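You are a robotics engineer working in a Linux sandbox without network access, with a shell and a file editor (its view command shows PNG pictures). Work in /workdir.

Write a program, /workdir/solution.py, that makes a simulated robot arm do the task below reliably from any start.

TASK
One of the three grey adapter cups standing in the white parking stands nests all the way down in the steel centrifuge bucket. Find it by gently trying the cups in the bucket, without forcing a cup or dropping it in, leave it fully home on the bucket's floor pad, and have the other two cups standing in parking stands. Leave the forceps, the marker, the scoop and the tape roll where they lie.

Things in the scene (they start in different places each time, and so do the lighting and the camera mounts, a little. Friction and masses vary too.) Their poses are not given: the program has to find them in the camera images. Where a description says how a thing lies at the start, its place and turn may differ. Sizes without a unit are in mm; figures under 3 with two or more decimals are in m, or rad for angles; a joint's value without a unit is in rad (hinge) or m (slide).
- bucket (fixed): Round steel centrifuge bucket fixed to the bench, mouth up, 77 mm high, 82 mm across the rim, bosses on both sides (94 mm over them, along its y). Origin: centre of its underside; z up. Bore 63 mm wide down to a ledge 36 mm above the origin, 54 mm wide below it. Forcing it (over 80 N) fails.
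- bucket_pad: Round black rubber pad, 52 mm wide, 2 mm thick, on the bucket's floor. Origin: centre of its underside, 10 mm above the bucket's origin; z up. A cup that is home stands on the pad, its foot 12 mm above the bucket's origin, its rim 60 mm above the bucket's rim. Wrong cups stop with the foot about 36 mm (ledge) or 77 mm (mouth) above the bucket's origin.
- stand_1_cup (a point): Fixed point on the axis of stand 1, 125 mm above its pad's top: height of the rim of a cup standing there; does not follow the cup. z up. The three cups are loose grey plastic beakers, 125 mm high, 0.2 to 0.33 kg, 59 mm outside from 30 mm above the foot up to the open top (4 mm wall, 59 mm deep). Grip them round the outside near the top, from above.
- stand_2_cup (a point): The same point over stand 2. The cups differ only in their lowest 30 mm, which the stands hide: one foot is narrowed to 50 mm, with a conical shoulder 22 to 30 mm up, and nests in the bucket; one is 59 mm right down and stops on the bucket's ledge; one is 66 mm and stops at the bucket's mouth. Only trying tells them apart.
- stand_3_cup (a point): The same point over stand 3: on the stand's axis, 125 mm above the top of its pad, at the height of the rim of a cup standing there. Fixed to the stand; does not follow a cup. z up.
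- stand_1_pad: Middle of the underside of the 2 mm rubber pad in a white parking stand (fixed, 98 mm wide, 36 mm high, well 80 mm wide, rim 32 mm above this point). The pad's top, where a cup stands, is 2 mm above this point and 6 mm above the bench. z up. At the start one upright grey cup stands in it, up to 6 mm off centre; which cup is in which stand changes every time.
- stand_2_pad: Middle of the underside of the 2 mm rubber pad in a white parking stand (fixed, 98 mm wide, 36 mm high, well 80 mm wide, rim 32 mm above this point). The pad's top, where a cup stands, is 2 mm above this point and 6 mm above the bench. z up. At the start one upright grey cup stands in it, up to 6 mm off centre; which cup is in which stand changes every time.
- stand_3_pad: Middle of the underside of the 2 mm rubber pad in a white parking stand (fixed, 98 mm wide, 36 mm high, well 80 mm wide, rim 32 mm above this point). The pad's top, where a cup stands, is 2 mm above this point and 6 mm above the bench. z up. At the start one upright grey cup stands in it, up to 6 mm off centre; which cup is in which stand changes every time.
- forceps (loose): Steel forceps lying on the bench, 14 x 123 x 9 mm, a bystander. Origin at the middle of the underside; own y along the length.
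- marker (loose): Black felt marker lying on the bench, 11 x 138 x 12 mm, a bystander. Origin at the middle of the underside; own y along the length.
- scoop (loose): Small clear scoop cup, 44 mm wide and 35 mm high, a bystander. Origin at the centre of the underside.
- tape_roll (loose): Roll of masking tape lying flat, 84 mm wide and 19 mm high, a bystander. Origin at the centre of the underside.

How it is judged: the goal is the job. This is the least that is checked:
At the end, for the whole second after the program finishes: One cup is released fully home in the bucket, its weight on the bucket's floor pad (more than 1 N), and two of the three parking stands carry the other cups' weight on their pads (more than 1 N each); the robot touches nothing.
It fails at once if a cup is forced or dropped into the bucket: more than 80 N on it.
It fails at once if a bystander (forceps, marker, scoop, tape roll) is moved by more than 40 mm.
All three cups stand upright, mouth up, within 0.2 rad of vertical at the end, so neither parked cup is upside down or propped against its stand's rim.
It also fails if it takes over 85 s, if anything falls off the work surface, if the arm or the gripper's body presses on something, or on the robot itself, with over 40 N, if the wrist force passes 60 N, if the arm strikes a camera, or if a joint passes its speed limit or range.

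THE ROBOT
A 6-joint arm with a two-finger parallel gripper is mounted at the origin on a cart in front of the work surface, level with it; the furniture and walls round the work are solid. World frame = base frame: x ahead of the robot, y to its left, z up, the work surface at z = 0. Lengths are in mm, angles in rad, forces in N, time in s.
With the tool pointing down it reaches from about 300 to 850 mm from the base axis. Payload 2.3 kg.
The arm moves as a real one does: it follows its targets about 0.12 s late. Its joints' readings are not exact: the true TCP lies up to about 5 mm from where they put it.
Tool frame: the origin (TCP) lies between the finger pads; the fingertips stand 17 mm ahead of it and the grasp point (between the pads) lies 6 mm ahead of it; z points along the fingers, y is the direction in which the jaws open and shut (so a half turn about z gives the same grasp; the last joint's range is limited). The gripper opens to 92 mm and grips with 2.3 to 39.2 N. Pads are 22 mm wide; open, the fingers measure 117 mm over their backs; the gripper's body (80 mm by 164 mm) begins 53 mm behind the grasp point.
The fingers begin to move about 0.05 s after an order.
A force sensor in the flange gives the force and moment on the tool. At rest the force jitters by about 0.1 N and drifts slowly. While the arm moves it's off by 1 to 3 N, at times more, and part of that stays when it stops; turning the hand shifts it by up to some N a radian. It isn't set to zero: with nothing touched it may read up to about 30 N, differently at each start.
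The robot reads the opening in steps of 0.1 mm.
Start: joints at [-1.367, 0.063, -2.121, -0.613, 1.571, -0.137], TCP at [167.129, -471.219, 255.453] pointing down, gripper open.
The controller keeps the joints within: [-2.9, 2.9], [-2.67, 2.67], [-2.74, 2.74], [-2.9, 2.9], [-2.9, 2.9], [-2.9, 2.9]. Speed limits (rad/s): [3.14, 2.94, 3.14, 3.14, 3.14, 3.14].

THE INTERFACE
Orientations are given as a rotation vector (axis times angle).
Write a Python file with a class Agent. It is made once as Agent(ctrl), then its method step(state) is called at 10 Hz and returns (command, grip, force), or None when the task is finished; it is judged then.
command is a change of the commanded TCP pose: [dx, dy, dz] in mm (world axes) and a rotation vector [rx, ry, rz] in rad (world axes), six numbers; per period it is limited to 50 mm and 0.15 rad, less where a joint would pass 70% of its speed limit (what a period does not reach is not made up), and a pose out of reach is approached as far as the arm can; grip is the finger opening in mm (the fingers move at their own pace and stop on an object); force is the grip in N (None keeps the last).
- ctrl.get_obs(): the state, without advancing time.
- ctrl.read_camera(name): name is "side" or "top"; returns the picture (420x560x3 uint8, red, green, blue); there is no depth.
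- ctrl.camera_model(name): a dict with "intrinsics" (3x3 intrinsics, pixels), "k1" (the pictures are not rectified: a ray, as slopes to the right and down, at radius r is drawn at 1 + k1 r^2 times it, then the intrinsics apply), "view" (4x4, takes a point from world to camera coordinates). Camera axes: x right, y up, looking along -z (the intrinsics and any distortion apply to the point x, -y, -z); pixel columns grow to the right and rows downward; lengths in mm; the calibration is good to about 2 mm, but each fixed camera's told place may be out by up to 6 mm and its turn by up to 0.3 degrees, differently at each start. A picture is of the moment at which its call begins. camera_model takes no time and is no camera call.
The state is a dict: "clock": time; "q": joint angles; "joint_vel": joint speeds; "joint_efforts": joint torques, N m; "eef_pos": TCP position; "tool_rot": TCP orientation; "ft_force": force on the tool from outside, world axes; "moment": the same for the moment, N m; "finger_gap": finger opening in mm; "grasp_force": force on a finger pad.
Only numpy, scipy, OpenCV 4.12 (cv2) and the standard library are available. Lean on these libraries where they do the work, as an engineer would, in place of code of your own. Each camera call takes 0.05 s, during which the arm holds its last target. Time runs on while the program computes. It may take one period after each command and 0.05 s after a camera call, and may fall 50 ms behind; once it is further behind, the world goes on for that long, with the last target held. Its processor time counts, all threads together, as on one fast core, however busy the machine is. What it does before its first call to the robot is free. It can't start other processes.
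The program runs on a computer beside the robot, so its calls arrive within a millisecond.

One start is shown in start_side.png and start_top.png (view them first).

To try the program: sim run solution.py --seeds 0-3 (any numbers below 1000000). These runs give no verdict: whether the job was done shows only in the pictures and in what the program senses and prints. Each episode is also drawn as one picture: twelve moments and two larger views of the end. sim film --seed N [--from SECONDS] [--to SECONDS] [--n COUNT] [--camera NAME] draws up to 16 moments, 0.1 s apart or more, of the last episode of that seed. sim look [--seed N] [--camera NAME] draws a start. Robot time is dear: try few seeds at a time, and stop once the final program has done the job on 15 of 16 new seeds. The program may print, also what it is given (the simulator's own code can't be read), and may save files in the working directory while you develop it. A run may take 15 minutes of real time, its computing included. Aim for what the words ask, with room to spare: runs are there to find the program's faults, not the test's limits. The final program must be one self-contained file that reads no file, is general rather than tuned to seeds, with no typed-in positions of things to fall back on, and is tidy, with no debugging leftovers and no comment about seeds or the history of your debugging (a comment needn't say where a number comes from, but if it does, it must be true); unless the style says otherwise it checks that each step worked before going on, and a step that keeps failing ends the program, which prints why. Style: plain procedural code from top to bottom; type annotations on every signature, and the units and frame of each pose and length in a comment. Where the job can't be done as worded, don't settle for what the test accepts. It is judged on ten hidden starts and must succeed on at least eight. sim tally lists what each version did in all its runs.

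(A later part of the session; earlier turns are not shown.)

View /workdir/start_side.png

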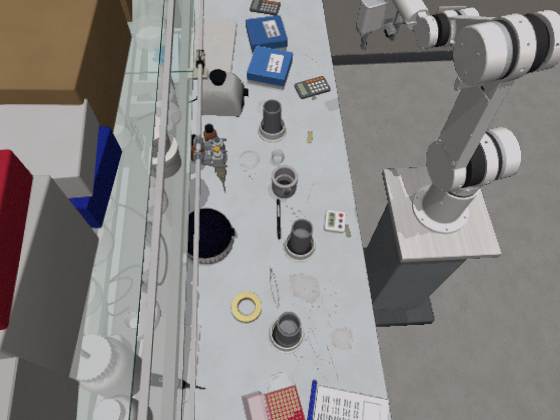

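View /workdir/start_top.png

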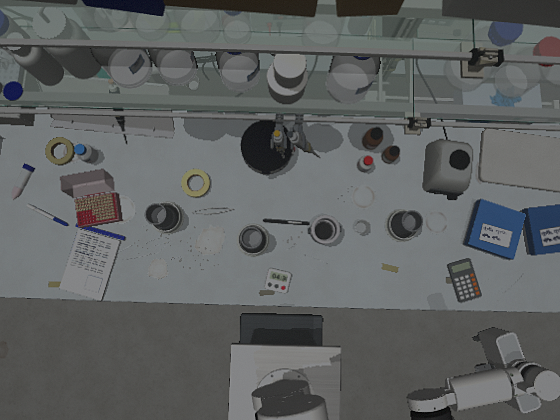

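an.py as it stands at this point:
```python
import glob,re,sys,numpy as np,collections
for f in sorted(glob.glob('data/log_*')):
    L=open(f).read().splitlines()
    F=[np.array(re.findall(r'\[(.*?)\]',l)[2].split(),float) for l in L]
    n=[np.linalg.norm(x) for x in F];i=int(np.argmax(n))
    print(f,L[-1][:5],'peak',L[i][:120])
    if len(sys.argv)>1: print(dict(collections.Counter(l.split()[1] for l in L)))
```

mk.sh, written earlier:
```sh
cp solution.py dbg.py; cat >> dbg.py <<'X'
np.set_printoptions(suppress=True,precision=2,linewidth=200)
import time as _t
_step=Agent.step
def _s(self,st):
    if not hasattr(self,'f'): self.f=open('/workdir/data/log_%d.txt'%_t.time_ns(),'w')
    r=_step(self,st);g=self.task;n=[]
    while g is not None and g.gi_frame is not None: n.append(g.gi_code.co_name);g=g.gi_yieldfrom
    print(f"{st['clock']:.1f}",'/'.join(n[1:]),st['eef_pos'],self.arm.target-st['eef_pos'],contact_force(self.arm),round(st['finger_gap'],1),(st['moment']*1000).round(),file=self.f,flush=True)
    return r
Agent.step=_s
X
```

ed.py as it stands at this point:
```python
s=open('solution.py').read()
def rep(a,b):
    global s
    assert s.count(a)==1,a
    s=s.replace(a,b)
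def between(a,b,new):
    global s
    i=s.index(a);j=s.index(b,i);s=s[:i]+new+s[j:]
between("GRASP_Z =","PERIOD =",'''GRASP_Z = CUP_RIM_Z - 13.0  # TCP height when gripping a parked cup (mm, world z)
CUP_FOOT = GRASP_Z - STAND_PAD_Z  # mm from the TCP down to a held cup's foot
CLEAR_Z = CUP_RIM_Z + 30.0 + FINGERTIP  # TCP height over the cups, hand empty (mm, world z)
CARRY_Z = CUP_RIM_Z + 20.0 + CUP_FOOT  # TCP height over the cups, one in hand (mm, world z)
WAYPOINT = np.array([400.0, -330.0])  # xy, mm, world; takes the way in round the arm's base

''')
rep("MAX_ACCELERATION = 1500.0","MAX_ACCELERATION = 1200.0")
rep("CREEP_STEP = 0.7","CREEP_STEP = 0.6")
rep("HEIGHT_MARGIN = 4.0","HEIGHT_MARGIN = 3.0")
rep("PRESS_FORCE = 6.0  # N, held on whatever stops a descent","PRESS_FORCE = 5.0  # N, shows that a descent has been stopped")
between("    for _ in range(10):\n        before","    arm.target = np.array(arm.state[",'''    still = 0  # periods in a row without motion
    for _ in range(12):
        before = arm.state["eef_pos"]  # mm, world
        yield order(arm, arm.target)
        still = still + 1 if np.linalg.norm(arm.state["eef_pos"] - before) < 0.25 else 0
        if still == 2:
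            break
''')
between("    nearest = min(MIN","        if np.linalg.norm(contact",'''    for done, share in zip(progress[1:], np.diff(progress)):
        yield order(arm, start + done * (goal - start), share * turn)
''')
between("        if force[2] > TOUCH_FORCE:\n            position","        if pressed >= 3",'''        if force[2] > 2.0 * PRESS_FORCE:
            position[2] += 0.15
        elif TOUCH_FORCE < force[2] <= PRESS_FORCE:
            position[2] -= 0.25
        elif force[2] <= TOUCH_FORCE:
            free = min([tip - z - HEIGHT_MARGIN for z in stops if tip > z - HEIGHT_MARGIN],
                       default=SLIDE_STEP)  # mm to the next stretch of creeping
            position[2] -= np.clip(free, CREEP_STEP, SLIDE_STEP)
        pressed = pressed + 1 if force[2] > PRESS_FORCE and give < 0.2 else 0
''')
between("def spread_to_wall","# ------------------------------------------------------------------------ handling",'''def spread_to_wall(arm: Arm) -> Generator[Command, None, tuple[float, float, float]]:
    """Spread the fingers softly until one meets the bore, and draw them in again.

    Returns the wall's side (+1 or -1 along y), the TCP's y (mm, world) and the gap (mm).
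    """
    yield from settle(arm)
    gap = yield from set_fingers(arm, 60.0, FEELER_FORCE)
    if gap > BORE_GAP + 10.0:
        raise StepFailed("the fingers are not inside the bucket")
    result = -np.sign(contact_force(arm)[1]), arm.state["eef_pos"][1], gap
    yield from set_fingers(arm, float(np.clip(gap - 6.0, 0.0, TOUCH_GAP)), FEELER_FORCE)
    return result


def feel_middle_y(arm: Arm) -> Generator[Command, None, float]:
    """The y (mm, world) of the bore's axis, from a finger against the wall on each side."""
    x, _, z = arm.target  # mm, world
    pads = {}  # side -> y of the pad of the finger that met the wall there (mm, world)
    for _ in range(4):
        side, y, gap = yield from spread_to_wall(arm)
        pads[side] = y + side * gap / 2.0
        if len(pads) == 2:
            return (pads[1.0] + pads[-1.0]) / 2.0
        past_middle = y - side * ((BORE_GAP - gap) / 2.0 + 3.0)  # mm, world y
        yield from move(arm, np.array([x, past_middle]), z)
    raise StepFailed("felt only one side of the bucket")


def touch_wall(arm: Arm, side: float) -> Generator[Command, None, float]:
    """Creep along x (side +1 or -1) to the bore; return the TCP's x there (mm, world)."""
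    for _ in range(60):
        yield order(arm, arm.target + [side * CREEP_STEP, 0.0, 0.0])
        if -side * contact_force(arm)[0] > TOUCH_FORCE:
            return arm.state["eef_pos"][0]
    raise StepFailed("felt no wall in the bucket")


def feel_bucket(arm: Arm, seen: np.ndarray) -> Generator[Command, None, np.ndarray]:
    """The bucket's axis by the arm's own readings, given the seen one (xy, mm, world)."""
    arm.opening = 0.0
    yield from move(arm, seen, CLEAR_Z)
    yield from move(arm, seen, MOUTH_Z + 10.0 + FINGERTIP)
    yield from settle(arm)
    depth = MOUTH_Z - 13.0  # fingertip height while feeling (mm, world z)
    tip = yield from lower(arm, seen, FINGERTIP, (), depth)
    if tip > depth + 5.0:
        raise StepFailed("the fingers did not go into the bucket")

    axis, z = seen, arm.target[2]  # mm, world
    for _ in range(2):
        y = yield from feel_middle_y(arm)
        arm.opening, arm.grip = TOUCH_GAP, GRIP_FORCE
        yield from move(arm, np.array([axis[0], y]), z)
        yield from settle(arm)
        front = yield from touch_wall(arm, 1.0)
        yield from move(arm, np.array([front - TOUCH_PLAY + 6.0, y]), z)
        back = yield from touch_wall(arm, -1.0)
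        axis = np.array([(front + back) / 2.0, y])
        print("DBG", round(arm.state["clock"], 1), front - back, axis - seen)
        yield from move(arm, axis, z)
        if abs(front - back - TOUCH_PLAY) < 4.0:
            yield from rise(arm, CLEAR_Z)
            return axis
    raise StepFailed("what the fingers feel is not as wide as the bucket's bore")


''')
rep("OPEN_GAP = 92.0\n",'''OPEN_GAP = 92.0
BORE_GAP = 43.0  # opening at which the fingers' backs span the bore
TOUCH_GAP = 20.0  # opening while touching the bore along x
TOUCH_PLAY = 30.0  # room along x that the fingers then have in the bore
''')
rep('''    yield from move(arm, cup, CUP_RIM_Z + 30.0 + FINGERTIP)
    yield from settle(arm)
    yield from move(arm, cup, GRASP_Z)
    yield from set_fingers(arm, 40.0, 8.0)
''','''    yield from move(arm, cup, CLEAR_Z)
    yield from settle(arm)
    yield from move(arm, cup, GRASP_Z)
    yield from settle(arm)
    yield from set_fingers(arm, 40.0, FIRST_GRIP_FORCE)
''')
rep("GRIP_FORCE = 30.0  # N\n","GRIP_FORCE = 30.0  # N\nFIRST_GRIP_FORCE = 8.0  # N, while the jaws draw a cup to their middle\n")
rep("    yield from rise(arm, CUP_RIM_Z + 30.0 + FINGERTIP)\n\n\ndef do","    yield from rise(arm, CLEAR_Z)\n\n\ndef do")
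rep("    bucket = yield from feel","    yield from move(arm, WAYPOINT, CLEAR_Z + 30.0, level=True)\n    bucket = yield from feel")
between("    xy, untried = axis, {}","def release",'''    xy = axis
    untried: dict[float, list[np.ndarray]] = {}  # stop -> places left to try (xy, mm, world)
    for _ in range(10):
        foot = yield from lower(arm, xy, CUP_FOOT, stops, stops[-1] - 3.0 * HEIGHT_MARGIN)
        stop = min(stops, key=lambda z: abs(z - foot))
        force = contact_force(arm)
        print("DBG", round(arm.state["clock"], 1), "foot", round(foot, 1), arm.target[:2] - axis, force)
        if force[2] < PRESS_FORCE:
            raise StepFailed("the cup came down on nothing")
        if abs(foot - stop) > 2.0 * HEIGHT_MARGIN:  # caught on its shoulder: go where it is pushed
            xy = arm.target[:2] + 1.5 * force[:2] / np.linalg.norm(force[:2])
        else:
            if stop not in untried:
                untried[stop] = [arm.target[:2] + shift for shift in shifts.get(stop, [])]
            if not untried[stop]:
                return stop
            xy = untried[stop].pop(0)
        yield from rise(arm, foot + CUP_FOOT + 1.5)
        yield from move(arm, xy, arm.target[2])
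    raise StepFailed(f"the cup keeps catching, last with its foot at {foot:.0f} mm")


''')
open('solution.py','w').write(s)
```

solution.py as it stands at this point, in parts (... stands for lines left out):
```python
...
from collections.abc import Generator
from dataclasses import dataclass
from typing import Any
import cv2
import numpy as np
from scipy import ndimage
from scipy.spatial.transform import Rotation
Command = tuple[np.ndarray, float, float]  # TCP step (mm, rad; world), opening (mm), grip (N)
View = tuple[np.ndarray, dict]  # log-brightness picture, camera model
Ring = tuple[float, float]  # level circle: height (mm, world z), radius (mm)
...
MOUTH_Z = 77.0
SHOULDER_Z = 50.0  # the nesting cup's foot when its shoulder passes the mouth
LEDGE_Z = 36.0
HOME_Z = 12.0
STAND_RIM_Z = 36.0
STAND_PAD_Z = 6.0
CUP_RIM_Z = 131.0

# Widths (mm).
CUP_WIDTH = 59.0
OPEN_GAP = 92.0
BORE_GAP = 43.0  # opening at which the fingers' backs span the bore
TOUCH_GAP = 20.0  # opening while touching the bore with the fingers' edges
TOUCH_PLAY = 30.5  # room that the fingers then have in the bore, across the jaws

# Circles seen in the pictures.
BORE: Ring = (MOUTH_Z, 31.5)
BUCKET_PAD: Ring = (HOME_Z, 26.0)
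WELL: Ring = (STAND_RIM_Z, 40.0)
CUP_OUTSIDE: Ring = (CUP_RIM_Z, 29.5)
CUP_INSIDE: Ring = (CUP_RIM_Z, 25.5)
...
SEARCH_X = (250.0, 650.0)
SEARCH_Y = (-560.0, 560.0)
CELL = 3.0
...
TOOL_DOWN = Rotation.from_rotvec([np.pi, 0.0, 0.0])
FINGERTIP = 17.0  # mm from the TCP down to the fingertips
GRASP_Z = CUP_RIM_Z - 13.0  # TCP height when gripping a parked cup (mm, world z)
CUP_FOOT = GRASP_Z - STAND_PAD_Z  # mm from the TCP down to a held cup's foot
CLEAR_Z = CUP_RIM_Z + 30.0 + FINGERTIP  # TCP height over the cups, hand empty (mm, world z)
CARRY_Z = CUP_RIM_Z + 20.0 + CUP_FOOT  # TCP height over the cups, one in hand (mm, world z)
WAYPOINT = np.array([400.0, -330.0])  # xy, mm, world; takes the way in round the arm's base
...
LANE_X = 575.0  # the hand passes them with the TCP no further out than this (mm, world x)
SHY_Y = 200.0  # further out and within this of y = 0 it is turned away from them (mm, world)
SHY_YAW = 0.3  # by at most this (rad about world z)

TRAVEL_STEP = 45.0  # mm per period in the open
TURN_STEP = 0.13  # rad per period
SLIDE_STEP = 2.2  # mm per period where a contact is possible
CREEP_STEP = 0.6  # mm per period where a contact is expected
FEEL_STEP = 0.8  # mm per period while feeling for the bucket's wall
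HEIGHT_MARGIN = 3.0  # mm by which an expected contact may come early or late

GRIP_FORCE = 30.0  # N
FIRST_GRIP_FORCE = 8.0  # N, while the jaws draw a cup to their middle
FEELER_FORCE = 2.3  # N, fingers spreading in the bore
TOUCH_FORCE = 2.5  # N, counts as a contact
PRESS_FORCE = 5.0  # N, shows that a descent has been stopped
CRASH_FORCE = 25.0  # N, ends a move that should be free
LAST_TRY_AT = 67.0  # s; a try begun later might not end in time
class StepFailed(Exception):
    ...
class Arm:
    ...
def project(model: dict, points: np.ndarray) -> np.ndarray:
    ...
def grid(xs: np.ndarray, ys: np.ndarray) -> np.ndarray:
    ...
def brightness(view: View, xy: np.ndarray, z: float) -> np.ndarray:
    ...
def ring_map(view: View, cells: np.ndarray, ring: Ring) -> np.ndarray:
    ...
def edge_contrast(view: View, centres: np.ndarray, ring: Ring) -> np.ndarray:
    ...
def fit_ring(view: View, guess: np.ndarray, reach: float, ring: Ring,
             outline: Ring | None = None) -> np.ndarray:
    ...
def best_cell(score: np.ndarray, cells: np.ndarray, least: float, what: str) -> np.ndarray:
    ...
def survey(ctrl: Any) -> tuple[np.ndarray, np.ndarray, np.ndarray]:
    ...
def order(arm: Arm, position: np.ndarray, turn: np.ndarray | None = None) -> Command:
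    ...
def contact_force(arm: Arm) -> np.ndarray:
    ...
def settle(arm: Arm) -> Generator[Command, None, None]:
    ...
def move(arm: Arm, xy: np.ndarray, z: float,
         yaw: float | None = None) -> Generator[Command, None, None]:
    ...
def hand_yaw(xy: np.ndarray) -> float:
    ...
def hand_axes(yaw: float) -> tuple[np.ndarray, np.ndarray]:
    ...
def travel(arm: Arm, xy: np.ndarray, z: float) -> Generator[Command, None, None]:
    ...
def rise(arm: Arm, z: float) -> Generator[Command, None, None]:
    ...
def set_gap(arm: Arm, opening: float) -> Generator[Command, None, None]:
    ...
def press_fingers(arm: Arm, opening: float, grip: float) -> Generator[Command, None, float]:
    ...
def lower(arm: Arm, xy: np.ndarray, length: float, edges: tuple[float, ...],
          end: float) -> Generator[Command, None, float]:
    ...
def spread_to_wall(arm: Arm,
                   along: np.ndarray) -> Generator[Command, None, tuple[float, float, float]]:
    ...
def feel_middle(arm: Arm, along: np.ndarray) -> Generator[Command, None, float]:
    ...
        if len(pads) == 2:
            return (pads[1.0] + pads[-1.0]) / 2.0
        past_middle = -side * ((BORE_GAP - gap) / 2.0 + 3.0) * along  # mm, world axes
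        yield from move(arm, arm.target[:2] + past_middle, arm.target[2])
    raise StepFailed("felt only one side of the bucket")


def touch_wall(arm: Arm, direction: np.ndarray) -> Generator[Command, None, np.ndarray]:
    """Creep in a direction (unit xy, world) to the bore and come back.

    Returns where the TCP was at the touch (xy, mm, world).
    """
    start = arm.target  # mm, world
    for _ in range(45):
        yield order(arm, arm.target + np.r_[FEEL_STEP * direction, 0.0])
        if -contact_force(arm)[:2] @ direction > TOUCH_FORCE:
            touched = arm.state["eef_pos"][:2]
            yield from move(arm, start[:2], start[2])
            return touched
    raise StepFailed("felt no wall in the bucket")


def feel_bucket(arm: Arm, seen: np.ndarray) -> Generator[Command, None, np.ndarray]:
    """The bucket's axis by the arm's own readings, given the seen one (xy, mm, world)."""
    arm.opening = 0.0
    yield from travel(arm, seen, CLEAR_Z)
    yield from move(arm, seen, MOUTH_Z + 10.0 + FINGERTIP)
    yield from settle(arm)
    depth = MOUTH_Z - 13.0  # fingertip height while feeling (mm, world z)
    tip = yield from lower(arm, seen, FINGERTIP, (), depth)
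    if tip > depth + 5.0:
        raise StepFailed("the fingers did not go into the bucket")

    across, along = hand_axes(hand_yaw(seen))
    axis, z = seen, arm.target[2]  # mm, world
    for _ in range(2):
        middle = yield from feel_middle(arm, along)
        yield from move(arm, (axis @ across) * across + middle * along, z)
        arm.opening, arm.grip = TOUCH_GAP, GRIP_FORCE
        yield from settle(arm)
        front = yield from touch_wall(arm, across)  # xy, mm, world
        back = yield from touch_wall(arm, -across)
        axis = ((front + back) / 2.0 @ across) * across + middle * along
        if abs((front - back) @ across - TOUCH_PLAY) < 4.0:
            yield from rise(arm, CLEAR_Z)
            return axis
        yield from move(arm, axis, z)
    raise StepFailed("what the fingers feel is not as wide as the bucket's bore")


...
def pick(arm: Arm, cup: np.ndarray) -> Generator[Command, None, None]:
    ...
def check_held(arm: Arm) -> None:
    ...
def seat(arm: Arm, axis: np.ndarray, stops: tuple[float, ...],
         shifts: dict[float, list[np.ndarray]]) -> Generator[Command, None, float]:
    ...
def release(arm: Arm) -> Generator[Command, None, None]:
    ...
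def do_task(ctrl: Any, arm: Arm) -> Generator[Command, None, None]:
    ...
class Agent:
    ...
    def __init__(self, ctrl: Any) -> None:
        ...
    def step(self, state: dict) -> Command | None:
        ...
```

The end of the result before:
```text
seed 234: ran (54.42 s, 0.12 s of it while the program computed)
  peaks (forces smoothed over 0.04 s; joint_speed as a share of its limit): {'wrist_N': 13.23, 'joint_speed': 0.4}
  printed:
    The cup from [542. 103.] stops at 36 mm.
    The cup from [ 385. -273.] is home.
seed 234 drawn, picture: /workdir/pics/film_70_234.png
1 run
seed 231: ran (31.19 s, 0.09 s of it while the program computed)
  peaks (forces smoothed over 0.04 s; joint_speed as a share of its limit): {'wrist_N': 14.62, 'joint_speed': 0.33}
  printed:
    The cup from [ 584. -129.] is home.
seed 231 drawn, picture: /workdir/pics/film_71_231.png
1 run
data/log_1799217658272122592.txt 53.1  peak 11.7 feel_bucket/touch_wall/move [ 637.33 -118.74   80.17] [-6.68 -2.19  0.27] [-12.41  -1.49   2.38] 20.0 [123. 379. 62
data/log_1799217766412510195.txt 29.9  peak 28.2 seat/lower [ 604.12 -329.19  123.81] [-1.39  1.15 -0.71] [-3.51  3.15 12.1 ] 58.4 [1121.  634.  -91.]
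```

```bash
cd /workdir; f=$(ls data/log_*|head -1); awk '$1>9.5 && $1<16' $f | sed 's/feel_bucket//'| cut -c1-150; echo; for f in data/log_*; do python3 - $f <<'E'
import sys,re,numpy as np
L=open(sys.argv[1]).read().splitlines()
for a,l in zip(L,L[1:]):
    F=lambda l:np.array(re.findall(r'\[(.*?)\]',l)[2].split(),float)
    if np.linalg.norm(F(l)-F(a))>3.5 and 'move' in l: print(l[:140])
E
echo; done
```

```text
9.6 /touch_wall [ 622.62 -123.41   80.43] [0.76 0.24 0.  ] [0. 0. 0.] 20.0 [ 54. -69.  52.]
9.7 /touch_wall [ 622.66 -123.29   80.46] [ 1.49  0.35 -0.02] [-0.19 -0.42 -0.5 ] 20.0 [ 44. -61.  45.]
9.8 /touch_wall [ 622.78 -122.92   80.49] [ 2.13  0.22 -0.06] [ 0.16 -0.48 -0.28] 20.0 [ 40. -69.  55.]
9.9 /touch_wall [ 623.77 -122.7    81.  ] [ 1.91  0.24 -0.57] [ 0.03 -0.61 -0.4 ] 20.0 [ 48. -60.  48.]
10.0 /touch_wall [ 624.9  -122.55   81.07] [ 1.55  0.32 -0.64] [-0.47 -0.53 -0.2 ] 20.0 [ 42. -63.  33.]
10.1 /touch_wall [ 625.66 -122.31   80.76] [ 1.54  0.33 -0.32] [-0.02 -0.54 -0.64] 20.0 [ 47. -51.  61.]
10.2 /touch_wall [ 626.3  -122.04   80.49] [ 1.67  0.29 -0.05] [ 0.14 -0.9  -0.14] 20.0 [ 41. -63.  45.]
10.3 /touch_wall [ 627.06 -121.81   80.45] [ 1.67  0.29 -0.02] [-0.32 -0.01 -0.53] 20.0 [ 53. -63.  58.]
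10.4 /touch_wall [ 627.87 -121.59   80.49] [ 1.63  0.31 -0.05] [-0.09 -0.42  0.14] 20.0 [ 41. -73.  47.]
10.5 /touch_wall [ 628.64 -121.35   80.48] [ 1.62  0.31 -0.05] [ 0.2  -0.4   0.16] 20.0 [ 41. -68.  45.]
10.6 /touch_wall [ 629.39 -121.11   80.46] [ 1.64  0.31 -0.02] [ 0.03 -0.86 -0.15] 20.0 [ 32. -72.  47.]
10.7 /touch_wall [ 630.15 -120.87   80.44] [ 1.64  0.31 -0.01] [ 0.17 -0.45 -0.39] 20.0 [ 46. -69.  55.]
10.8 /touch_wall [ 630.92 -120.64   80.44] [ 1.64  0.31 -0.01] [ 0.34 -0.82 -0.97] 20.0 [ 51. -52.  37.]
10.9 /touch_wall [ 631.69 -120.4    80.44] [ 1.64  0.3  -0.01] [ 0.13 -0.13 -0.85] 20.0 [ 56. -66.  54.]
11.0 /touch_wall [ 632.45 -120.17   80.44] [ 1.64  0.31 -0.  ] [-0.23  0.33 -0.71] 20.0 [ 64. -65.  64.]
11.1 /touch_wall [ 633.21 -119.93   80.44] [ 1.64  0.3  -0.  ] [-0.46 -0.31 -0.69] 20.0 [ 55. -54.  52.]
11.2 /touch_wall [ 633.98 -119.69   80.44] [ 1.64  0.31 -0.01] [-0.58 -0.   -0.11] 20.0 [ 53. -57.  66.]
11.3 /touch_wall [ 634.74 -119.45   80.44] [ 1.64  0.3  -0.  ] [-0.27  0.37 -0.49] 20.0 [ 70. -53.  75.]
11.4 /touch_wall [ 635.51 -119.22   80.44] [ 1.64  0.3  -0.  ] [-0.29  0.12 -0.48] 20.0 [ 58. -56.  51.]
11.5 /touch_wall [ 636.27 -118.98   80.44] [ 1.64  0.3  -0.  ] [-0.39  0.33 -0.72] 20.0 [ 65. -48.  65.]
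11.6 /touch_wall [ 637.03 -118.75   80.44] [ 1.64  0.31 -0.  ] [-0.87  0.3  -0.65] 20.0 [ 62. -26. 102.]
11.7 /touch_wall/move [ 637.33 -118.74   80.17] [-6.68 -2.19  0.27] [-12.41  -1.49   2.38] 20.0 [123. 379. 621.]
11.8 /touch_wall/move [ 637.1  -118.67   79.9 ] [-14.47  -4.74   0.53] [ 0.76  0.67 -0.66] 20.0 [  77. -101.   51.]
11.9 /touch_wall [ 632.7  -119.64   80.08] [-10.84  -4.     0.35] [ 0.27  0.68 -0.42] 20.0 [ 78. -92.  68.]
12.0 /touch_wall [ 623.68 -121.46   79.35] [-2.59 -2.42  1.09] [ 0.16  0.29 -0.19] 20.0 [ 55. -51.  70.]
12.1 /touch_wall [ 620.66 -122.65   79.97] [-0.33 -1.47  0.46] [ 1.24 -0.2  -0.27] 20.0 [ 60. -85.  72.]
12.2 /touch_wall [ 621.12 -123.44   80.73] [-1.55 -0.91 -0.29] [0.57 0.25 0.07] 20.0 [ 57. -81.  65.]
12.3 /touch_wall [ 621.12 -123.92   80.89] [-2.32 -0.67 -0.46] [ 0.71  0.32 -0.37] 20.0 [ 60. -83.  66.]
12.4 /touch_wall [ 619.98 -124.1    80.34] [-1.95 -0.72  0.09] [ 0.53  0.23 -0.12] 20.0 [ 63. -82.  62.]
12.5 /touch_wall [ 618.82 -124.28   80.14] [-1.54 -0.78  0.3 ] [ 0.51  0.05 -0.36] 20.0 [ 52. -73.  52.]
12.6 /touch_wall [ 618.07 -124.57   80.35] [-1.56 -0.73  0.08] [ 0.44  0.43 -0.23] 20.0 [ 48. -69.  68.]
12.7 /touch_wall [ 617.37 -124.86   80.5 ] [-1.62 -0.67 -0.07] [ 0.64  0.43 -0.7 ] 20.0 [ 69. -72.  66.]
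12.8 /touch_wall [ 616.56 -125.1    80.48] [-1.58 -0.67 -0.04] [ 0.27  0.36 -0.41] 20.0 [ 71. -71.  60.]
12.9 /touch_wall [ 615.75 -125.33   80.43] [-1.53 -0.68  0.  ] [ 0.59  0.34 -0.93] 20.0 [ 73. -74.  67.]
13.0 /touch_wall [ 614.98 -125.56   80.43] [-1.52 -0.68  0.  ] [ 0.56  0.73 -0.76] 20.0 [ 67. -82.  70.]
13.1 /touch_wall [ 614.21 -125.8    80.44] [-1.53 -0.68 -0.01] [ 1.38  0.91 -0.59] 20.0 [ 90. -82.  82.]
13.2 /touch_wall [ 613.45 -126.04   80.45] [-1.52 -0.68 -0.01] [ 0.91  0.63 -0.94] 20.0 [ 79. -79.  85.]
13.3 /touch_wall [ 612.68 -126.28   80.44] [-1.52 -0.68 -0.01] [ 1.01  0.48 -0.08] 20.0 [ 61. -94.  70.]
13.4 /touch_wall [ 611.91 -126.51   80.44] [-1.52 -0.68 -0.01] [ 0.83  0.12 -0.29] 20.0 [ 56. -90.  67.]
13.5 /touch_wall [ 611.15 -126.75   80.44] [-1.52 -0.68 -0.01] [ 0.71 -0.07 -0.34] 20.0 [ 59. -85.  55.]
13.6 /touch_wall [ 610.38 -126.99   80.44] [-1.52 -0.68 -0.01] [ 0.45 -0.51 -0.19] 20.0 [ 44. -73.  61.]
13.7 /touch_wall [ 609.62 -127.22   80.45] [-1.52 -0.68 -0.01] [0.91 0.42 0.34] 20.0 [  51. -101.   74.]
13.8 /touch_wall [ 608.86 -127.46   80.44] [-1.52 -0.68 -0.01] [0.65 0.28 0.58] 20.0 [ 54. -96.  59.]
13.9 /touch_wall [ 608.09 -127.69   80.45] [-1.52 -0.68 -0.01] [ 0.79  0.19 -0.04] 20.0 [  56. -106.   63.]
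14.0 /touch_wall/move [ 607.68 -127.65   80.65] [ 6.92  1.76 -0.21] [ 6.05  1.22 -3.25] 20.0 [  253. -1130.   103.]
14.1 /touch_wall/move [ 607.79 -127.66   80.72] [14.84  4.25 -0.28] [ 1.19  1.08 -2.06] 20.0 [ 311. -178.   57.]
14.2 /rise/move [ 612.35 -126.82   80.62] [10.27  3.41  2.53] [-0.75  0.23 -0.68] 20.0 [ 49. -25.  64.]
14.3 /rise/move [ 621.3  -125.04   81.72] [ 1.33  1.63 12.27] [ 0.66 -0.22 -0.09] 20.0 [  45. -105.   43.]
14.4 /rise/move [ 623.05 -123.8    82.93] [-0.43  0.4  32.73] [ 0.49 -0.24 -1.72] 20.0 [ 56. -60.  53.]
14.5 /rise/move [ 621.15 -123.08   90.94] [ 1.47 -0.32 51.83] [ 0.84  0.59 -1.68] 20.0 [ 64. -81.  60.]
14.6 /rise/move [ 620.2  -122.78  110.38] [ 2.42 -0.62 54.07] [ 0.53 -0.68 -1.06] 20.0 [ 45. -68.  54.]
14.7 /rise/move [ 621.38 -123.15  138.01] [ 1.24 -0.26 37.28] [-0.29 -0.69  0.18] 20.0 [ 46. -80.  53.]
14.8 /rise/move [ 623.17 -123.7   163.62] [-0.55  0.3  14.38] [-0.32  0.47 -0.44] 20.0 [ 72. -61.  71.]
14.9 pick/travel/move [ 623.85 -123.92  177.83] [-5.2   0.51  0.17] [-0.07 -0.    0.73] 20.0 [ 51. -73.  65.]
15.0 pick/travel/move [ 622.85 -123.61  179.72] [-16.1    0.2   -1.72] [ 0.21  0.06 -0.07] 22.8 [ 52. -82.  64.]
15.1 pick/travel/move [ 618.28 -122.57  176.57] [-27.41  -0.84   1.43] [ 0.53 -0.33 -0.11] 34.2 [  57. -115.   55.]
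15.2 pick/travel/move [ 607.18 -122.    174.55] [-28.21  -1.41   3.45] [ 1.09  0.24 -0.58] 47.1 [  73. -103.   74.]
15.3 pick/travel/move [ 592.01 -121.7   174.49] [-17.01  -1.71   3.51] [ 0.22  0.17 -0.16] 60.1 [ 48. -53.  70.]
15.4 pick/travel/move [ 579.53 -121.45  175.17] [-4.79  0.05  2.83] [ 0.37  0.15 -1.24] 73.2 [ 48. -38.  74.]
15.5 pick/travel/move [ 574.34 -121.28  175.93] [-0.71  8.4   2.07] [ 0.9   0.12 -0.66] 86.4 [ 33. -62.  66.]
15.6 pick/travel/move [ 574.44 -120.43  176.83] [-3.24 26.18  1.17] [ 0.8  -0.47 -0.7 ] 91.1 [  3. -82.  64.]
15.7 pick/travel/move [ 574.14 -112.85  176.96] [-6.68 47.36  1.04] [ 0.51 -1.11 -0.52] 91.7 [-36. -83.  55.]
15.8 pick/travel/move [571.47 -94.55 176.75] [-8.61 64.33  1.25] [ 0.12 -1.55 -1.17] 91.9 [-41. -57.  40.]
15.9 pick/travel/move [567.66 -66.8  176.94] [-9.66 73.86  1.06] [ 0.03 -1.16 -0.06] 91.9 [ -5. -78.  50.]

11.7 feel_bucket/touch_wall/move [ 637.33 -118.74   80.17] [-6.68 -2.19  0.27] [-12.41  -1.49   2.38] 20.0 [123. 379. 621.]
11.8 feel_bucket/touch_wall/move [ 637.1  -118.67   79.9 ] [-14.47  -4.74   0.53] [ 0.76  0.67 -0.66] 20.0 [  77. -101.   51.]
14.0 feel_bucket/touch_wall/move [ 607.68 -127.65   80.65] [ 6.92  1.76 -0.21] [ 6.05  1.22 -3.25] 20.0 [  253. -1130.   103.]
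14.1 feel_bucket/touch_wall/move [ 607.79 -127.66   80.72] [14.84  4.25 -0.28] [ 1.19  1.08 -2.06] 20.0 [ 311. -178.   57.]
28.7 seat/move [ 624.37 -122.91  147.97] [-1.92 -0.22  1.46] [-0.07 -1.35  4.39] 58.7 [-116.  -24.   52.]
28.8 seat/move [ 623.65 -122.65  148.12] [-2.6  -0.93  1.3 ] [-0.11 -0.29 -0.46] 58.7 [ 47. -23.  53.]
29.8 rise/move [ 620.09 -123.14  148.32] [ 0.94 -0.4  40.2 ] [ 1.97  0.59 -1.94] 58.7 [ 146. -664.   82.]
29.9 rise/move [ 618.61 -122.84  157.85] [ 2.42 -0.7  63.05] [ 5.07 -1.48 -3.69] 58.7 [ -430. -1274.    48.]

7.9 feel_bucket/move [ 613.07 -322.08   80.55] [-0.31 -3.59 -0.06] [ 0.27  0.07 -0.04] 18.2 [   2. -157. -121.]
9.5 feel_bucket/touch_wall/move [ 619.72 -329.55   80.14] [-2.31  0.22  0.23] [-8.47  1.43  5.24] 20.0 [ 411. 1303.  -81.]
13.0 feel_bucket/touch_wall/move [ 588.   -329.13   80.53] [ 5.62 -0.2  -0.16] [10.14 -3.5  -6.58] 20.0 [ -699. -2013.  -231.]
13.1 feel_bucket/touch_wall/move [ 588.07 -329.18   80.56] [18.75 -0.15 -0.19] [ 5.93 -1.08 -3.92] 20.0 [ -207. -1165.  -212.]
13.2 feel_bucket/touch_wall/move [ 591.75 -329.64   80.39] [21.66  0.31 -0.03] [-1.16 -0.75 -0.54] 20.0 [  -1.  -78. -112.]
```

```bash
cd /workdir; cat > ed5.py <<'E'
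exec(open('ed.py').read().split('between("GRASP_Z')[0])
rep("FEEL_STEP = 0.8  # mm per period while feeling for the bucket's wall\n","")
rep("TOUCH_PLAY = 30.5  # room that the fingers then have in the bore, across the jaws","TOUCH_PLAY = 15.3  # from the bore's axis to that touch, across the jaws")
between("def touch_wall","def feel_bucket",'''def touch_wall(arm: Arm, direction: np.ndarray) -> Generator[Command, None, np.ndarray]:
    """Creep in a direction (unit xy, world) to the bore; return the TCP there (xy, mm, world)."""
    for _ in range(55):
        yield order(arm, arm.target + np.r_[CREEP_STEP * direction, 0.0])
        if -contact_force(arm)[:2] @ direction > TOUCH_FORCE:
            return arm.state["eef_pos"][:2]
    raise StepFailed("felt no wall in the bucket")


''')
between("        front = yield","    raise StepFailed(\"what the",'''        start = arm.target[:2]  # mm, world
        touched = yield from touch_wall(arm, -across)  # towards the robot, away from the shelf
        if (start - touched) @ across < TOUCH_PLAY - 12.0:
            raise StepFailed("touched something well short of the bucket's wall")
        axis = (touched @ across + TOUCH_PLAY) * across + middle * along
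        yield from move(arm, axis, z)
        _, _, gap = yield from spread_to_wall(arm, along)  # wide only on the axis
        print("DBG", gap, axis - seen)
        if gap > BORE_GAP - 5.0:
            yield from rise(arm, CLEAR_Z)
            return axis
''')
rep('''        start = arm.target[:2]  # mm, world
''','')
rep('''        if (start - touched) @ across < TOUCH_PLAY - 12.0:
            raise StepFailed("touched something well short of the bucket's wall")
''','')
rep("touched = yield from touch_wall(arm, -across)  # towards the robot, away from the shelf","# Feel towards the robot only: the other way the hand might meet a pipette first.\n        touched = yield from touch_wall(arm, -across)  # xy, mm, world")
rep("what the fingers feel is not as wide as the bucket's bore","could not centre the fingers in the bucket")
open('solution.py','w').write(s)
E
python3 ed5.py; sh mk.sh; rm -f data/log_*; sim run dbg.py --seeds 234;  sim run dbg.py --seeds 238; sim run dbg.py --seeds 9; python3 an.py
```

```text
seed 234: ran (54.62 s, 0.12 s of it while the program computed)
  peaks (forces smoothed over 0.04 s; joint_speed as a share of its limit): {'wrist_N': 8.18, 'joint_speed': 0.4}
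  printed:
    DBG 42.211999999999996 [-0.03 -0.39]
    The cup from [542. 103.] stops at 36 mm.
    The cup from [ 385. -273.] is home.
seed 234 drawn, picture: /workdir/pics/film_72_234.png
1 run
seed 238: ran (53.73 s, 0.12 s of it while the program computed)
  peaks (forces smoothed over 0.04 s; joint_speed as a share of its limit): {'wrist_N': 7.59, 'joint_speed': 0.31}
  printed:
    DBG 42.577999999999996 [ 2.72 -5.54]
    The cup from [562.  85.] stops at 36 mm.
    The cup from [ 483. -320.] is home.
seed 238 drawn, picture: /workdir/pics/film_73_238.png
1 run
seed 9: ran (53.52 s, 0.12 s of it while the program computed)
  peaks (forces smoothed over 0.04 s; joint_speed as a share of its limit): {'wrist_N': 8.87, 'joint_speed': 0.46}
  printed:
    DBG 41.967999999999996 [-7.02 -9.5 ]
    The cup from [ 464. -260.] stops at 36 mm.
    The cup from [412. 142.] is home.
seed 9 drawn, picture: /workdir/pics/film_74_9.png
1 run
data/log_1799217861709505527.txt 53.3  peak 51.8 seat/lower [ 623.29 -122.9   123.48] [-1.21  0.53 -0.68] [-1.13  1.82 11.12] 58.8 [403.  79.  64.]
data/log_1799218043485087258.txt 52.4  peak 27.4 seat/lower [ 613.51 -130.18  147.78] [-0.7   0.25 -0.62] [-4.82  1.07  8.97] 58.8 [493. 951. 376.]
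data/log_1799218204208666141.txt 52.2  peak 49.9 seat/lower [545.78 -58.31 122.25] [-1.45  0.36 -0.5 ] [-4.15  0.95 10.85] 58.7 [229. 632.  79.]
```

```bash
cd /workdir; python3 an.py 1 | grep -v peak; f=$(ls data/log_*|tail -1); awk '{if($2!=p){print $1,$2;p=$2}}' $f | tr '\n' ';'; awk '$1>28.5 && $1<36' $f | cut -c1-120
```

```text
{'move': 15, 'feel_bucket/travel/move': 17, 'feel_bucket/move': 9, 'feel_bucket/settle': 15, 'feel_bucket/lower': 11, 'feel_bucket/feel_middle/spread_to_wall/settle': 9, 'feel_bucket/feel_middle/spread_to_wall/press_fingers': 10, 'feel_bucket/feel_middle/spread_to_wall/set_gap': 8, 'feel_bucket/feel_middle/move': 2, 'feel_bucket/touch_wall': 27, 'feel_bucket/spread_to_wall/settle': 7, 'feel_bucket/spread_to_wall/press_fingers': 4, 'feel_bucket/spread_to_wall/set_gap': 4, 'feel_bucket/rise/move': 7, 'pick/travel/move': 30, 'pick/move': 10, 'pick/settle': 19, 'pick/press_fingers': 14, 'pick/rise/move': 18, 'seat/travel/move': 48, 'seat/move': 21, 'seat/settle': 29, 'seat/lower': 163, 'seat/rise/move': 4, 'rise/move': 7, 'release/set_gap': 8, 'release/rise/move': 10, 'settle': 5, '[': 1}
{'move': 15, 'feel_bucket/travel/move': 17, 'feel_bucket/move': 9, 'feel_bucket/settle': 14, 'feel_bucket/lower': 11, 'feel_bucket/feel_middle/spread_to_wall/settle': 8, 'feel_bucket/feel_middle/spread_to_wall/press_fingers': 9, 'feel_bucket/feel_middle/spread_to_wall/set_gap': 8, 'feel_bucket/feel_middle/move': 2, 'feel_bucket/touch_wall': 25, 'feel_bucket/spread_to_wall/settle': 7, 'feel_bucket/spread_to_wall/press_fingers': 4, 'feel_bucket/spread_to_wall/set_gap': 4, 'feel_bucket/rise/move': 7, 'pick/travel/move': 30, 'pick/move': 10, 'pick/settle': 19, 'pick/press_fingers': 14, 'pick/rise/move': 18, 'seat/travel/move': 45, 'seat/move': 21, 'seat/settle': 29, 'seat/lower': 162, 'seat/rise/move': 4, 'rise/move': 7, 'release/set_gap': 8, 'release/rise/move': 10, 'settle': 5, '[': 1}
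{'move': 15, 'feel_bucket/travel/move': 13, 'feel_bucket/move': 9, 'feel_bucket/settle': 15, 'feel_bucket/lower': 11, 'feel_bucket/feel_middle/spread_to_wall/settle': 9, 'feel_bucket/feel_middle/spread_to_wall/press_fingers': 10, 'feel_bucket/feel_middle/spread_to_wall/set_gap': 8, 'feel_bucket/feel_middle/move': 2, 'feel_bucket/touch_wall': 39, 'feel_bucket/spread_to_wall/settle': 7, 'feel_bucket/spread_to_wall/press_fingers': 4, 'feel_bucket/spread_to_wall/set_gap': 4, 'feel_bucket/rise/move': 7, 'pick/travel/move': 25, 'pick/move': 10, 'pick/settle': 18, 'pick/press_fingers': 14, 'pick/rise/move': 18, 'seat/travel/move': 31, 'seat/move': 21, 'seat/settle': 25, 'seat/lower': 166, 'seat/rise/move': 4, 'rise/move': 7, 'release/set_gap': 8, 'release/rise/move': 10, 'settle': 10, '[543.82': 1}
0.0 move;1.7 feel_bucket/travel/move;3.0 feel_bucket/move;3.5 feel_bucket/settle;4.4 feel_bucket/lower;5.5 feel_bucket/feel_middle/spread_to_wall/settle;5.9 feel_bucket/feel_middle/spread_to_wall/press_fingers;6.5 feel_bucket/feel_middle/spread_to_wall/set_gap;6.9 feel_bucket/feel_middle/move;7.1 feel_bucket/feel_middle/spread_to_wall/settle;7.6 feel_bucket/feel_middle/spread_to_wall/press_fingers;8.0 feel_bucket/feel_middle/spread_to_wall/set_gap;8.4 feel_bucket/move;8.6 feel_bucket/settle;9.2 feel_bucket/touch_wall;13.1 feel_bucket/move;13.3 feel_bucket/spread_to_wall/settle;14.0 feel_bucket/spread_to_wall/press_fingers;14.4 feel_bucket/spread_to_wall/set_gap;14.8 feel_bucket/rise/move;15.5 pick/travel/move;16.5 pick/move;17.0 pick/settle;17.9 pick/press_fingers;18.6 pick/rise/move;19.5 seat/travel/move;20.5 seat/move;21.0 seat/settle;22.0 seat/lower;26.6 seat/rise/move;26.8 seat/move;27.0 seat/lower;27.6 seat/rise/move;27.8 seat/move;28.0 seat/lower;28.7 rise/move;29.4 seat/travel/move;30.4 seat/move;31.1 seat/settle;31.6 seat/lower;35.1 release/set_gap;35.5 release/rise/move;36.0 pick/travel/move;37.5 pick/move;38.0 pick/settle;38.9 pick/press_fingers;39.6 pick/rise/move;40.5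 seat/travel/move;41.6 seat/move;42.1 seat/settle;43.1 seat/lower;50.3 release/set_gap;50.7 release/rise/move;51.2 settle;52.2 [543.82;28.6 seat/lower [545.06 -57.91 148.09] [-0.78 -0.36 -1.13] [0.92 1.83 9.46] 58.7 [ 195. -175.   49.]
28.7 rise/move [545.08 -57.93 148.09] [-0.8  -0.34  2.09] [0.77 1.79 9.35] 58.7 [ 236. -161.   48.]
28.8 rise/move [545.03 -57.93 148.12] [-0.75 -0.35 14.96] [0.8  1.05 7.14] 58.7 [ 168. -180.   48.]
28.9 rise/move [543.13 -57.84 148.84] [ 1.15 -0.44 40.02] [ 4.09 -2.32 -2.36] 58.7 [ -465. -1137.    38.]
29.0 rise/move [541.16 -57.7  157.98] [ 3.12 -0.58 63.12] [ 3.39 -2.25 -1.63] 58.6 [ -483. -1165.    49.]
29.1 rise/move [541.19 -57.74 181.05] [ 3.09 -0.53 65.83] [ 2.34 -1.97 -1.44] 58.6 [-267. -622.   47.]
29.2 rise/move [542.39 -58.   213.53] [ 1.88 -0.28 46.24] [ 0.01 -0.61  0.48] 58.6 [ -43. -167.   52.]
29.3 rise/move [544.33 -58.45 243.92] [-0.05  0.18 19.08] [ 0.04 -0.69  0.66] 58.6 [ -68. -111.   41.]
29.4 seat/travel/move [545.08 -58.63 260.73] [-1.67 -1.81  2.27] [0.76 0.09 1.24] 58.6 [ -67. -105.   45.]
29.5 seat/travel/move [544.16 -58.59 263.49] [ -4.44 -11.08  -0.49] [ 0.1  -0.19  0.71] 58.6 [ -25. -116.   61.]
29.6 seat/travel/move [542.59 -60.97 261.59] [-10.93 -28.88   1.41] [ 1.38 -0.56  0.96] 58.6 [ 38. -99.  47.]
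29.7 seat/travel/move [538.97 -70.22 260.1 ] [-19.76 -50.78   2.9 ] [-0.28  0.34  0.91] 58.6 [  91. -156.   59.]
29.8 seat/travel/move [530.9  -89.5  259.69] [-26.95 -69.7    3.31] [0.15 0.68 0.47] 58.6 [  73. -135.   54.]
29.9 seat/travel/move [ 519.12 -119.06  260.15] [-30.45 -78.34   2.85] [0.28 1.67 1.77] 58.6 [  45. -129.   45.]
30.0 seat/travel/move [ 504.44 -155.59  260.5 ] [-28.22 -72.96   2.5 ] [0.97 0.99 0.47] 58.6 [ -34. -109.   25.]
30.1 seat/travel/move [ 489.36 -192.89  260.73] [-21.2  -55.84   2.27] [ 0.55 -0.88 -0.03] 58.6 [-120.  -61.   53.]
30.2 seat/travel/move [ 476.08 -224.1   260.42] [-11.61 -33.85   2.58] [ 0.97 -1.12  0.59] 58.6 [-184.  -37.   33.]
30.3 seat/travel/move [ 467.17 -245.41  260.23] [ -3.56 -14.72   2.77] [ 1.35 -0.94  0.21] 58.6 [-185.  -35.   28.]
30.4 seat/move [ 463.24 -256.3   260.51] [ 0.37 -3.82 -0.57] [ 0.29 -1.73  0.28] 58.6 [-147.  -45.   46.]
30.5 seat/move [ 462.81 -259.3   261.03] [  0.8   -0.83 -13.31] [ 0.06 -0.16  0.23] 58.6 [-86. -62.  46.]
30.6 seat/move [ 464.46 -260.48  260.51] [ -0.85   0.36 -37.23] [ 1.09 -0.29  2.03] 58.6 [-52. -98.  47.]
30.7 seat/move [ 465.55 -261.29  250.94] [ -1.94   1.17 -58.21] [-0.14 -0.81  2.31] 58.6 [-29. -91.  74.]
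30.8 seat/move [ 465.63 -261.35  228.57] [ -2.02   1.23 -60.29] [ 1.58 -0.66  2.44] 58.6 [-39. -75.  43.]
30.9 seat/move [ 464.41 -260.45  197.64] [ -0.8    0.33 -41.59] [ 1.48 -0.66  1.24] 58.6 [-37. -81.  45.]
31.0 seat/move [ 462.36 -258.93  169.18] [  1.24  -1.19 -16.18] [-0.01 -0.24 -0.16] 58.6 [-35. -79.  46.]
31.1 seat/settle [ 461.39 -258.21  152.98] [ 2.21 -1.91  0.02] [ 0.04 -0.55  0.08] 58.6 [-20. -84.  57.]
31.2 seat/settle [ 462.27 -258.86  149.89] [ 1.33 -1.26  3.11] [-0.13  0.63 -0.  ] 58.6 [-54. -91.  40.]
31.3 seat/settle [ 463.45 -259.73  152.6 ] [ 0.15 -0.39  0.4 ] [-0.15  0.35  0.43] 58.6 [-56. -91.  53.]
31.4 seat/settle [ 463.9  -260.07  154.32] [-0.29 -0.06 -1.32] [-0.83 -0.4   0.82] 58.6 [-45. -98.  54.]
31.5 seat/settle [ 463.92 -260.09  154.41] [-0.32 -0.04 -1.41] [-0.55 -0.06  1.02] 58.6 [-40. -89.  54.]
31.6 seat/lower [ 463.88 -260.06  154.2 ] [-0.28 -0.07 -2.2 ] [0. 0. 0.] 58.6 [-48. -86.  53.]
31.7 seat/lower [ 464.01 -260.12  153.69] [-0.4  -0.01 -2.69] [ 0.03 -0.09 -0.32] 58.6 [-38. -76.  56.]
31.8 seat/lower [ 464.26 -260.36  152.27] [-0.66  0.24 -1.87] [ 0.26 -0.34 -0.41] 58.6 [ -54. -115.   50.]
31.9 seat/lower [ 463.57 -260.08  149.86] [ 0.04 -0.04 -0.06] [ 0.97 -0.22 -0.58] 58.6 [-40. -79.  48.]
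32.0 seat/lower [ 463.24 -260.    148.76] [ 0.38 -0.13  0.44] [ 1.57 -0.18 -1.04] 58.6 [-51. -78.  41.]
32.1 seat/lower [ 463.34 -260.16  148.54] [0.27 0.04 0.06] [ 1.33 -0.27 -0.82] 58.6 [-59. -81.  39.]
32.2 seat/lower [ 463.38 -260.23  148.11] [ 0.23  0.1  -0.11] [ 1.16 -0.18 -0.65] 58.6 [-47. -94.  33.]
32.3 seat/lower [ 463.3  -260.19  147.39] [0.32 0.06 0.01] [ 1.02 -0.05 -0.5 ] 58.6 [-48. -87.  37.]
32.4 seat/lower [ 463.23 -260.15  146.66] [0.38 0.03 0.14] [ 1.24 -0.33 -0.25] 58.6 [-39. -80.  43.]
32.5 seat/lower [ 463.22 -260.15  146.04] [0.4  0.03 0.16] [ 1.24  0.05 -0.1 ] 58.6 [-37. -82.  34.]
32.6 seat/lower [ 463.22 -260.15  145.44] [0.39 0.03 0.16] [ 0.55 -0.26 -0.05] 58.6 [-36. -88.  48.]
32.7 seat/lower [ 463.22 -260.15  144.84] [0.39 0.03 0.16] [ 0.7  -0.09  0.2 ] 58.6 [-34. -82.  38.]
32.8 seat/lower [ 463.21 -260.15  144.24] [0.4  0.03 0.16] [ 0.85 -0.56  0.2 ] 58.6 [-33. -78.  48.]
32.9 seat/lower [ 463.21 -260.15  143.63] [ 0.41  0.02 -1.43] [ 1.37 -0.77 -0.24] 58.6 [-36. -74.  58.]
33.0 seat/lower [ 463.3  -260.21  142.99] [ 0.32  0.09 -2.99] [ 1.25 -0.7  -0.19] 58.6 [-47. -83.  49.]
33.1 seat/lower [ 463.4  -260.29  141.34] [ 0.23  0.16 -3.54] [ 0.63 -1.4   0.14] 58.6 [-28. -84.  47.]
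33.2 seat/lower [ 463.19 -260.13  138.65] [ 0.47 -0.03 -3.05] [ 1.53 -1.1  -0.57] 58.6 [-39. -86.  55.]
33.3 seat/lower [ 463.09 -260.06  136.17] [ 0.57 -0.1  -2.77] [ 0.89 -0.27 -0.33] 58.6 [ -50. -104.   43.]
33.4 seat/lower [ 463.18 -260.13  134.1 ] [ 0.48 -0.03 -2.9 ] [ 0.54 -0.51 -0.71] 58.6 [-44. -93.  57.]
33.5 seat/lower [ 463.26 -260.19  132.07] [ 0.4   0.03 -3.07] [ 1.13 -0.82 -0.01] 58.6 [-43. -83.  51.]
33.6 seat/lower [ 463.26 -260.19  129.92] [ 0.4   0.03 -3.12] [ 1.04 -0.08  0.39] 58.6 [-32. -76.  39.]
33.7 seat/lower [ 463.25 -260.18  127.71] [ 0.41  0.02 -3.11] [ 1.01 -0.17  0.54] 58.6 [-32. -82.  42.]
33.8 seat/lower [ 463.26 -260.18  125.51] [ 0.41  0.02 -3.11] [ 1.11 -0.48  0.36] 58.6 [-37. -81.  42.]
33.9 seat/lower [ 463.26 -260.18  123.32] [ 0.4   0.03 -2.32] [ 1.06 -0.85  0.13] 58.6 [-34. -76.  48.]
34.0 seat/lower [ 463.22 -260.15  121.14] [ 0.44 -0.01 -0.74] [ 0.36 -0.54 -0.19] 58.6 [-48. -82.  59.]
34.1 seat/lower [ 463.13 -260.08  119.49] [ 0.54 -0.08  0.31] [ 0.85 -0.62 -0.05] 58.6 [-34. -85.  52.]
34.2 seat/lower [ 463.21 -260.12  118.88] [ 0.45 -0.04  0.32] [ 0.88 -0.22  0.44] 58.6 [ 92. -95.  42.]
34.3 seat/lower [ 463.45 -260.28  118.78] [ 0.21  0.12 -0.18] [1.28 0.44 1.49] 58.6 [273. -65.  19.]
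34.4 seat/lower [ 463.8  -260.37  118.64] [-0.08  0.28 -0.04] [1.44 1.67 5.1 ] 58.6 [619. -93.  -1.]
34.5 seat/lower [ 464.16 -260.45  118.5 ] [-0.28  0.63  0.1 ] [2.07 3.6  8.85] 58.6 [ 967. -172.  -28.]
34.6 seat/lower [ 464.25 -260.47  118.48] [-0.22  0.88  0.12] [2.06 3.17 9.15] 58.6 [1028. -157.  -29.]
34.7 seat/lower [ 464.25 -260.47  118.48] [-0.05  1.16  0.12] [2.28 3.62 9.12] 58.6 [1024. -158.  -26.]
34.8 seat/lower [ 464.25 -260.47  118.48] [0.14 1.41 0.12] [2.48 3.26 8.81] 58.6 [ 994. -152.  -16.]
34.9 seat/lower [ 464.3  -260.37  118.48] [0.21 1.43 0.12] [2.07 2.07 7.97] 58.6 [586. -95.  11.]
35.0 seat/lower [ 464.33 -260.3   118.48] [0.32 1.45 0.12] [2.31 1.58 7.37] 58.6 [441. -73.   6.]
35.1 release/set_gap [ 464.35 -260.25  118.47] [0.29 1.4  0.13] [2.12 0.73 7.4 ] 58.6 [332. -70.  26.]
35.2 release/set_gap [ 464.13 -260.27  118.21] [0.51 1.42 0.39] [ 1.22 -0.57  1.8 ] 61.5 [-44. -90.  48.]
35.3 release/set_gap [ 464.05 -260.12  117.73] [0.6  1.27 0.87] [ 0.81 -0.32  1.78] 72.8 [ -49. -104.   45.]
35.4 release/set_gap [ 464.1  -259.73  117.44] [0.54 0.88 1.16] [ 0.49 -0.42  1.68] 85.6 [ -48. -103.   44.]
35.5 release/rise/move [ 464.15 -259.38  117.3 ] [0.5  0.53 5.41] [ 0.51 -0.49  2.06] 91.1 [-45. -92.  53.]
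35.6 release/rise/move [ 463.8  -258.91  116.95] [ 0.84  0.06 20.61] [ 0.83 -0.49  1.92] 91.7 [ -48. -105.   49.]
35.7 release/rise/move [ 462.28 -257.71  118.86] [ 2.36 -1.14 40.19] [ 0.8  -0.2   1.28] 91.9 [ -54. -105.   49.]
35.8 release/rise/move [ 461.62 -257.2   130.77] [ 3.02 -1.65 43.13] [ 0.32 -0.14  0.9 ] 91.9 [ -44. -102.   57.]
35.9 release/rise/move [ 462.9  -258.09  152.22] [ 1.74 -0.76 25.78] [0.05 0.29 2.09] 91.9 [ -63. -113.   50.]
```

```bash
cd /workdir; sed -i '/DBG/d' solution.py; awk 'length>100' solution.py; sim run solution.py --seeds 300-307 | grep -v printed
```

```text
seed 300: ran (47.94 s, 0.14 s of it while the program computed)
  peaks (forces smoothed over 0.04 s; joint_speed as a share of its limit): {'wrist_N': 9.71, 'joint_speed': 0.44}
    The cup from [ 502. -396.] stops at 77 mm.
    The cup from [446.  45.] is home.
seed 301: ran (30.43 s, 0.13 s of it while the program computed)
  peaks (forces smoothed over 0.04 s; joint_speed as a share of its limit): {'wrist_N': 12.78, 'joint_speed': 0.36}
    The cup from [ 515. -363.] is home.
seed 302: ran (31.52 s, 0.12 s of it while the program computed)
  peaks (forces smoothed over 0.04 s; joint_speed as a share of its limit): {'wrist_N': 8.81, 'joint_speed': 0.35}
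    The cup from [523.  33.] is home.
seed 303: ran (30.72 s, 0.12 s of it while the program computed)
  peaks (forces smoothed over 0.04 s; joint_speed as a share of its limit): {'wrist_N': 6.42, 'joint_speed': 0.29}
    The cup from [ 573. -153.] is home.
seed 304: ran (49.61 s, 0.11 s of it while the program computed)
  peaks (forces smoothed over 0.04 s; joint_speed as a share of its limit): {'wrist_N': 9.7, 'joint_speed': 0.44}
    The cup from [388. 223.] stops at 77 mm.
    The cup from [470. -22.] is home.
seed 305: ran (32.71 s, 0.11 s of it while the program computed)
  peaks (forces smoothed over 0.04 s; joint_speed as a share of its limit): {'wrist_N': 8.59, 'joint_speed': 0.31}
    The cup from [ 481. -322.] is home.
seed 306: ran (72.22 s, 0.12 s of it while the program computed)
  peaks (forces smoothed over 0.04 s; joint_speed as a share of its limit): {'wrist_N': 12.91, 'joint_speed': 0.44}
    The cup from [ 443. -302.] stops at 77 mm.
    The cup from [457. 179.] stops at 36 mm.
    The cup from [556. 412.] is home.
seed 307: ran (31.52 s, 0.12 s of it while the program computed)
  peaks (forces smoothed over 0.04 s; joint_speed as a share of its limit): {'wrist_N': 8.48, 'joint_speed': 0.33}
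    The cup from [532. 139.] is home.
seed 300 drawn, picture: /workdir/pics/film_82_300.png
seed 301 drawn, picture: /workdir/pics/film_82_301.png
seed 302 drawn, picture: /workdir/pics/film_82_302.png
seed 303 drawn, picture: /workdir/pics/film_82_303.png
seed 304 drawn, picture: /workdir/pics/film_82_304.png
seed 305 drawn, picture: /workdir/pics/film_82_305.png
seed 306 drawn, picture: /workdir/pics/film_82_306.png
seed 307 drawn, picture: /workdir/pics/film_82_307.png
8 run
```

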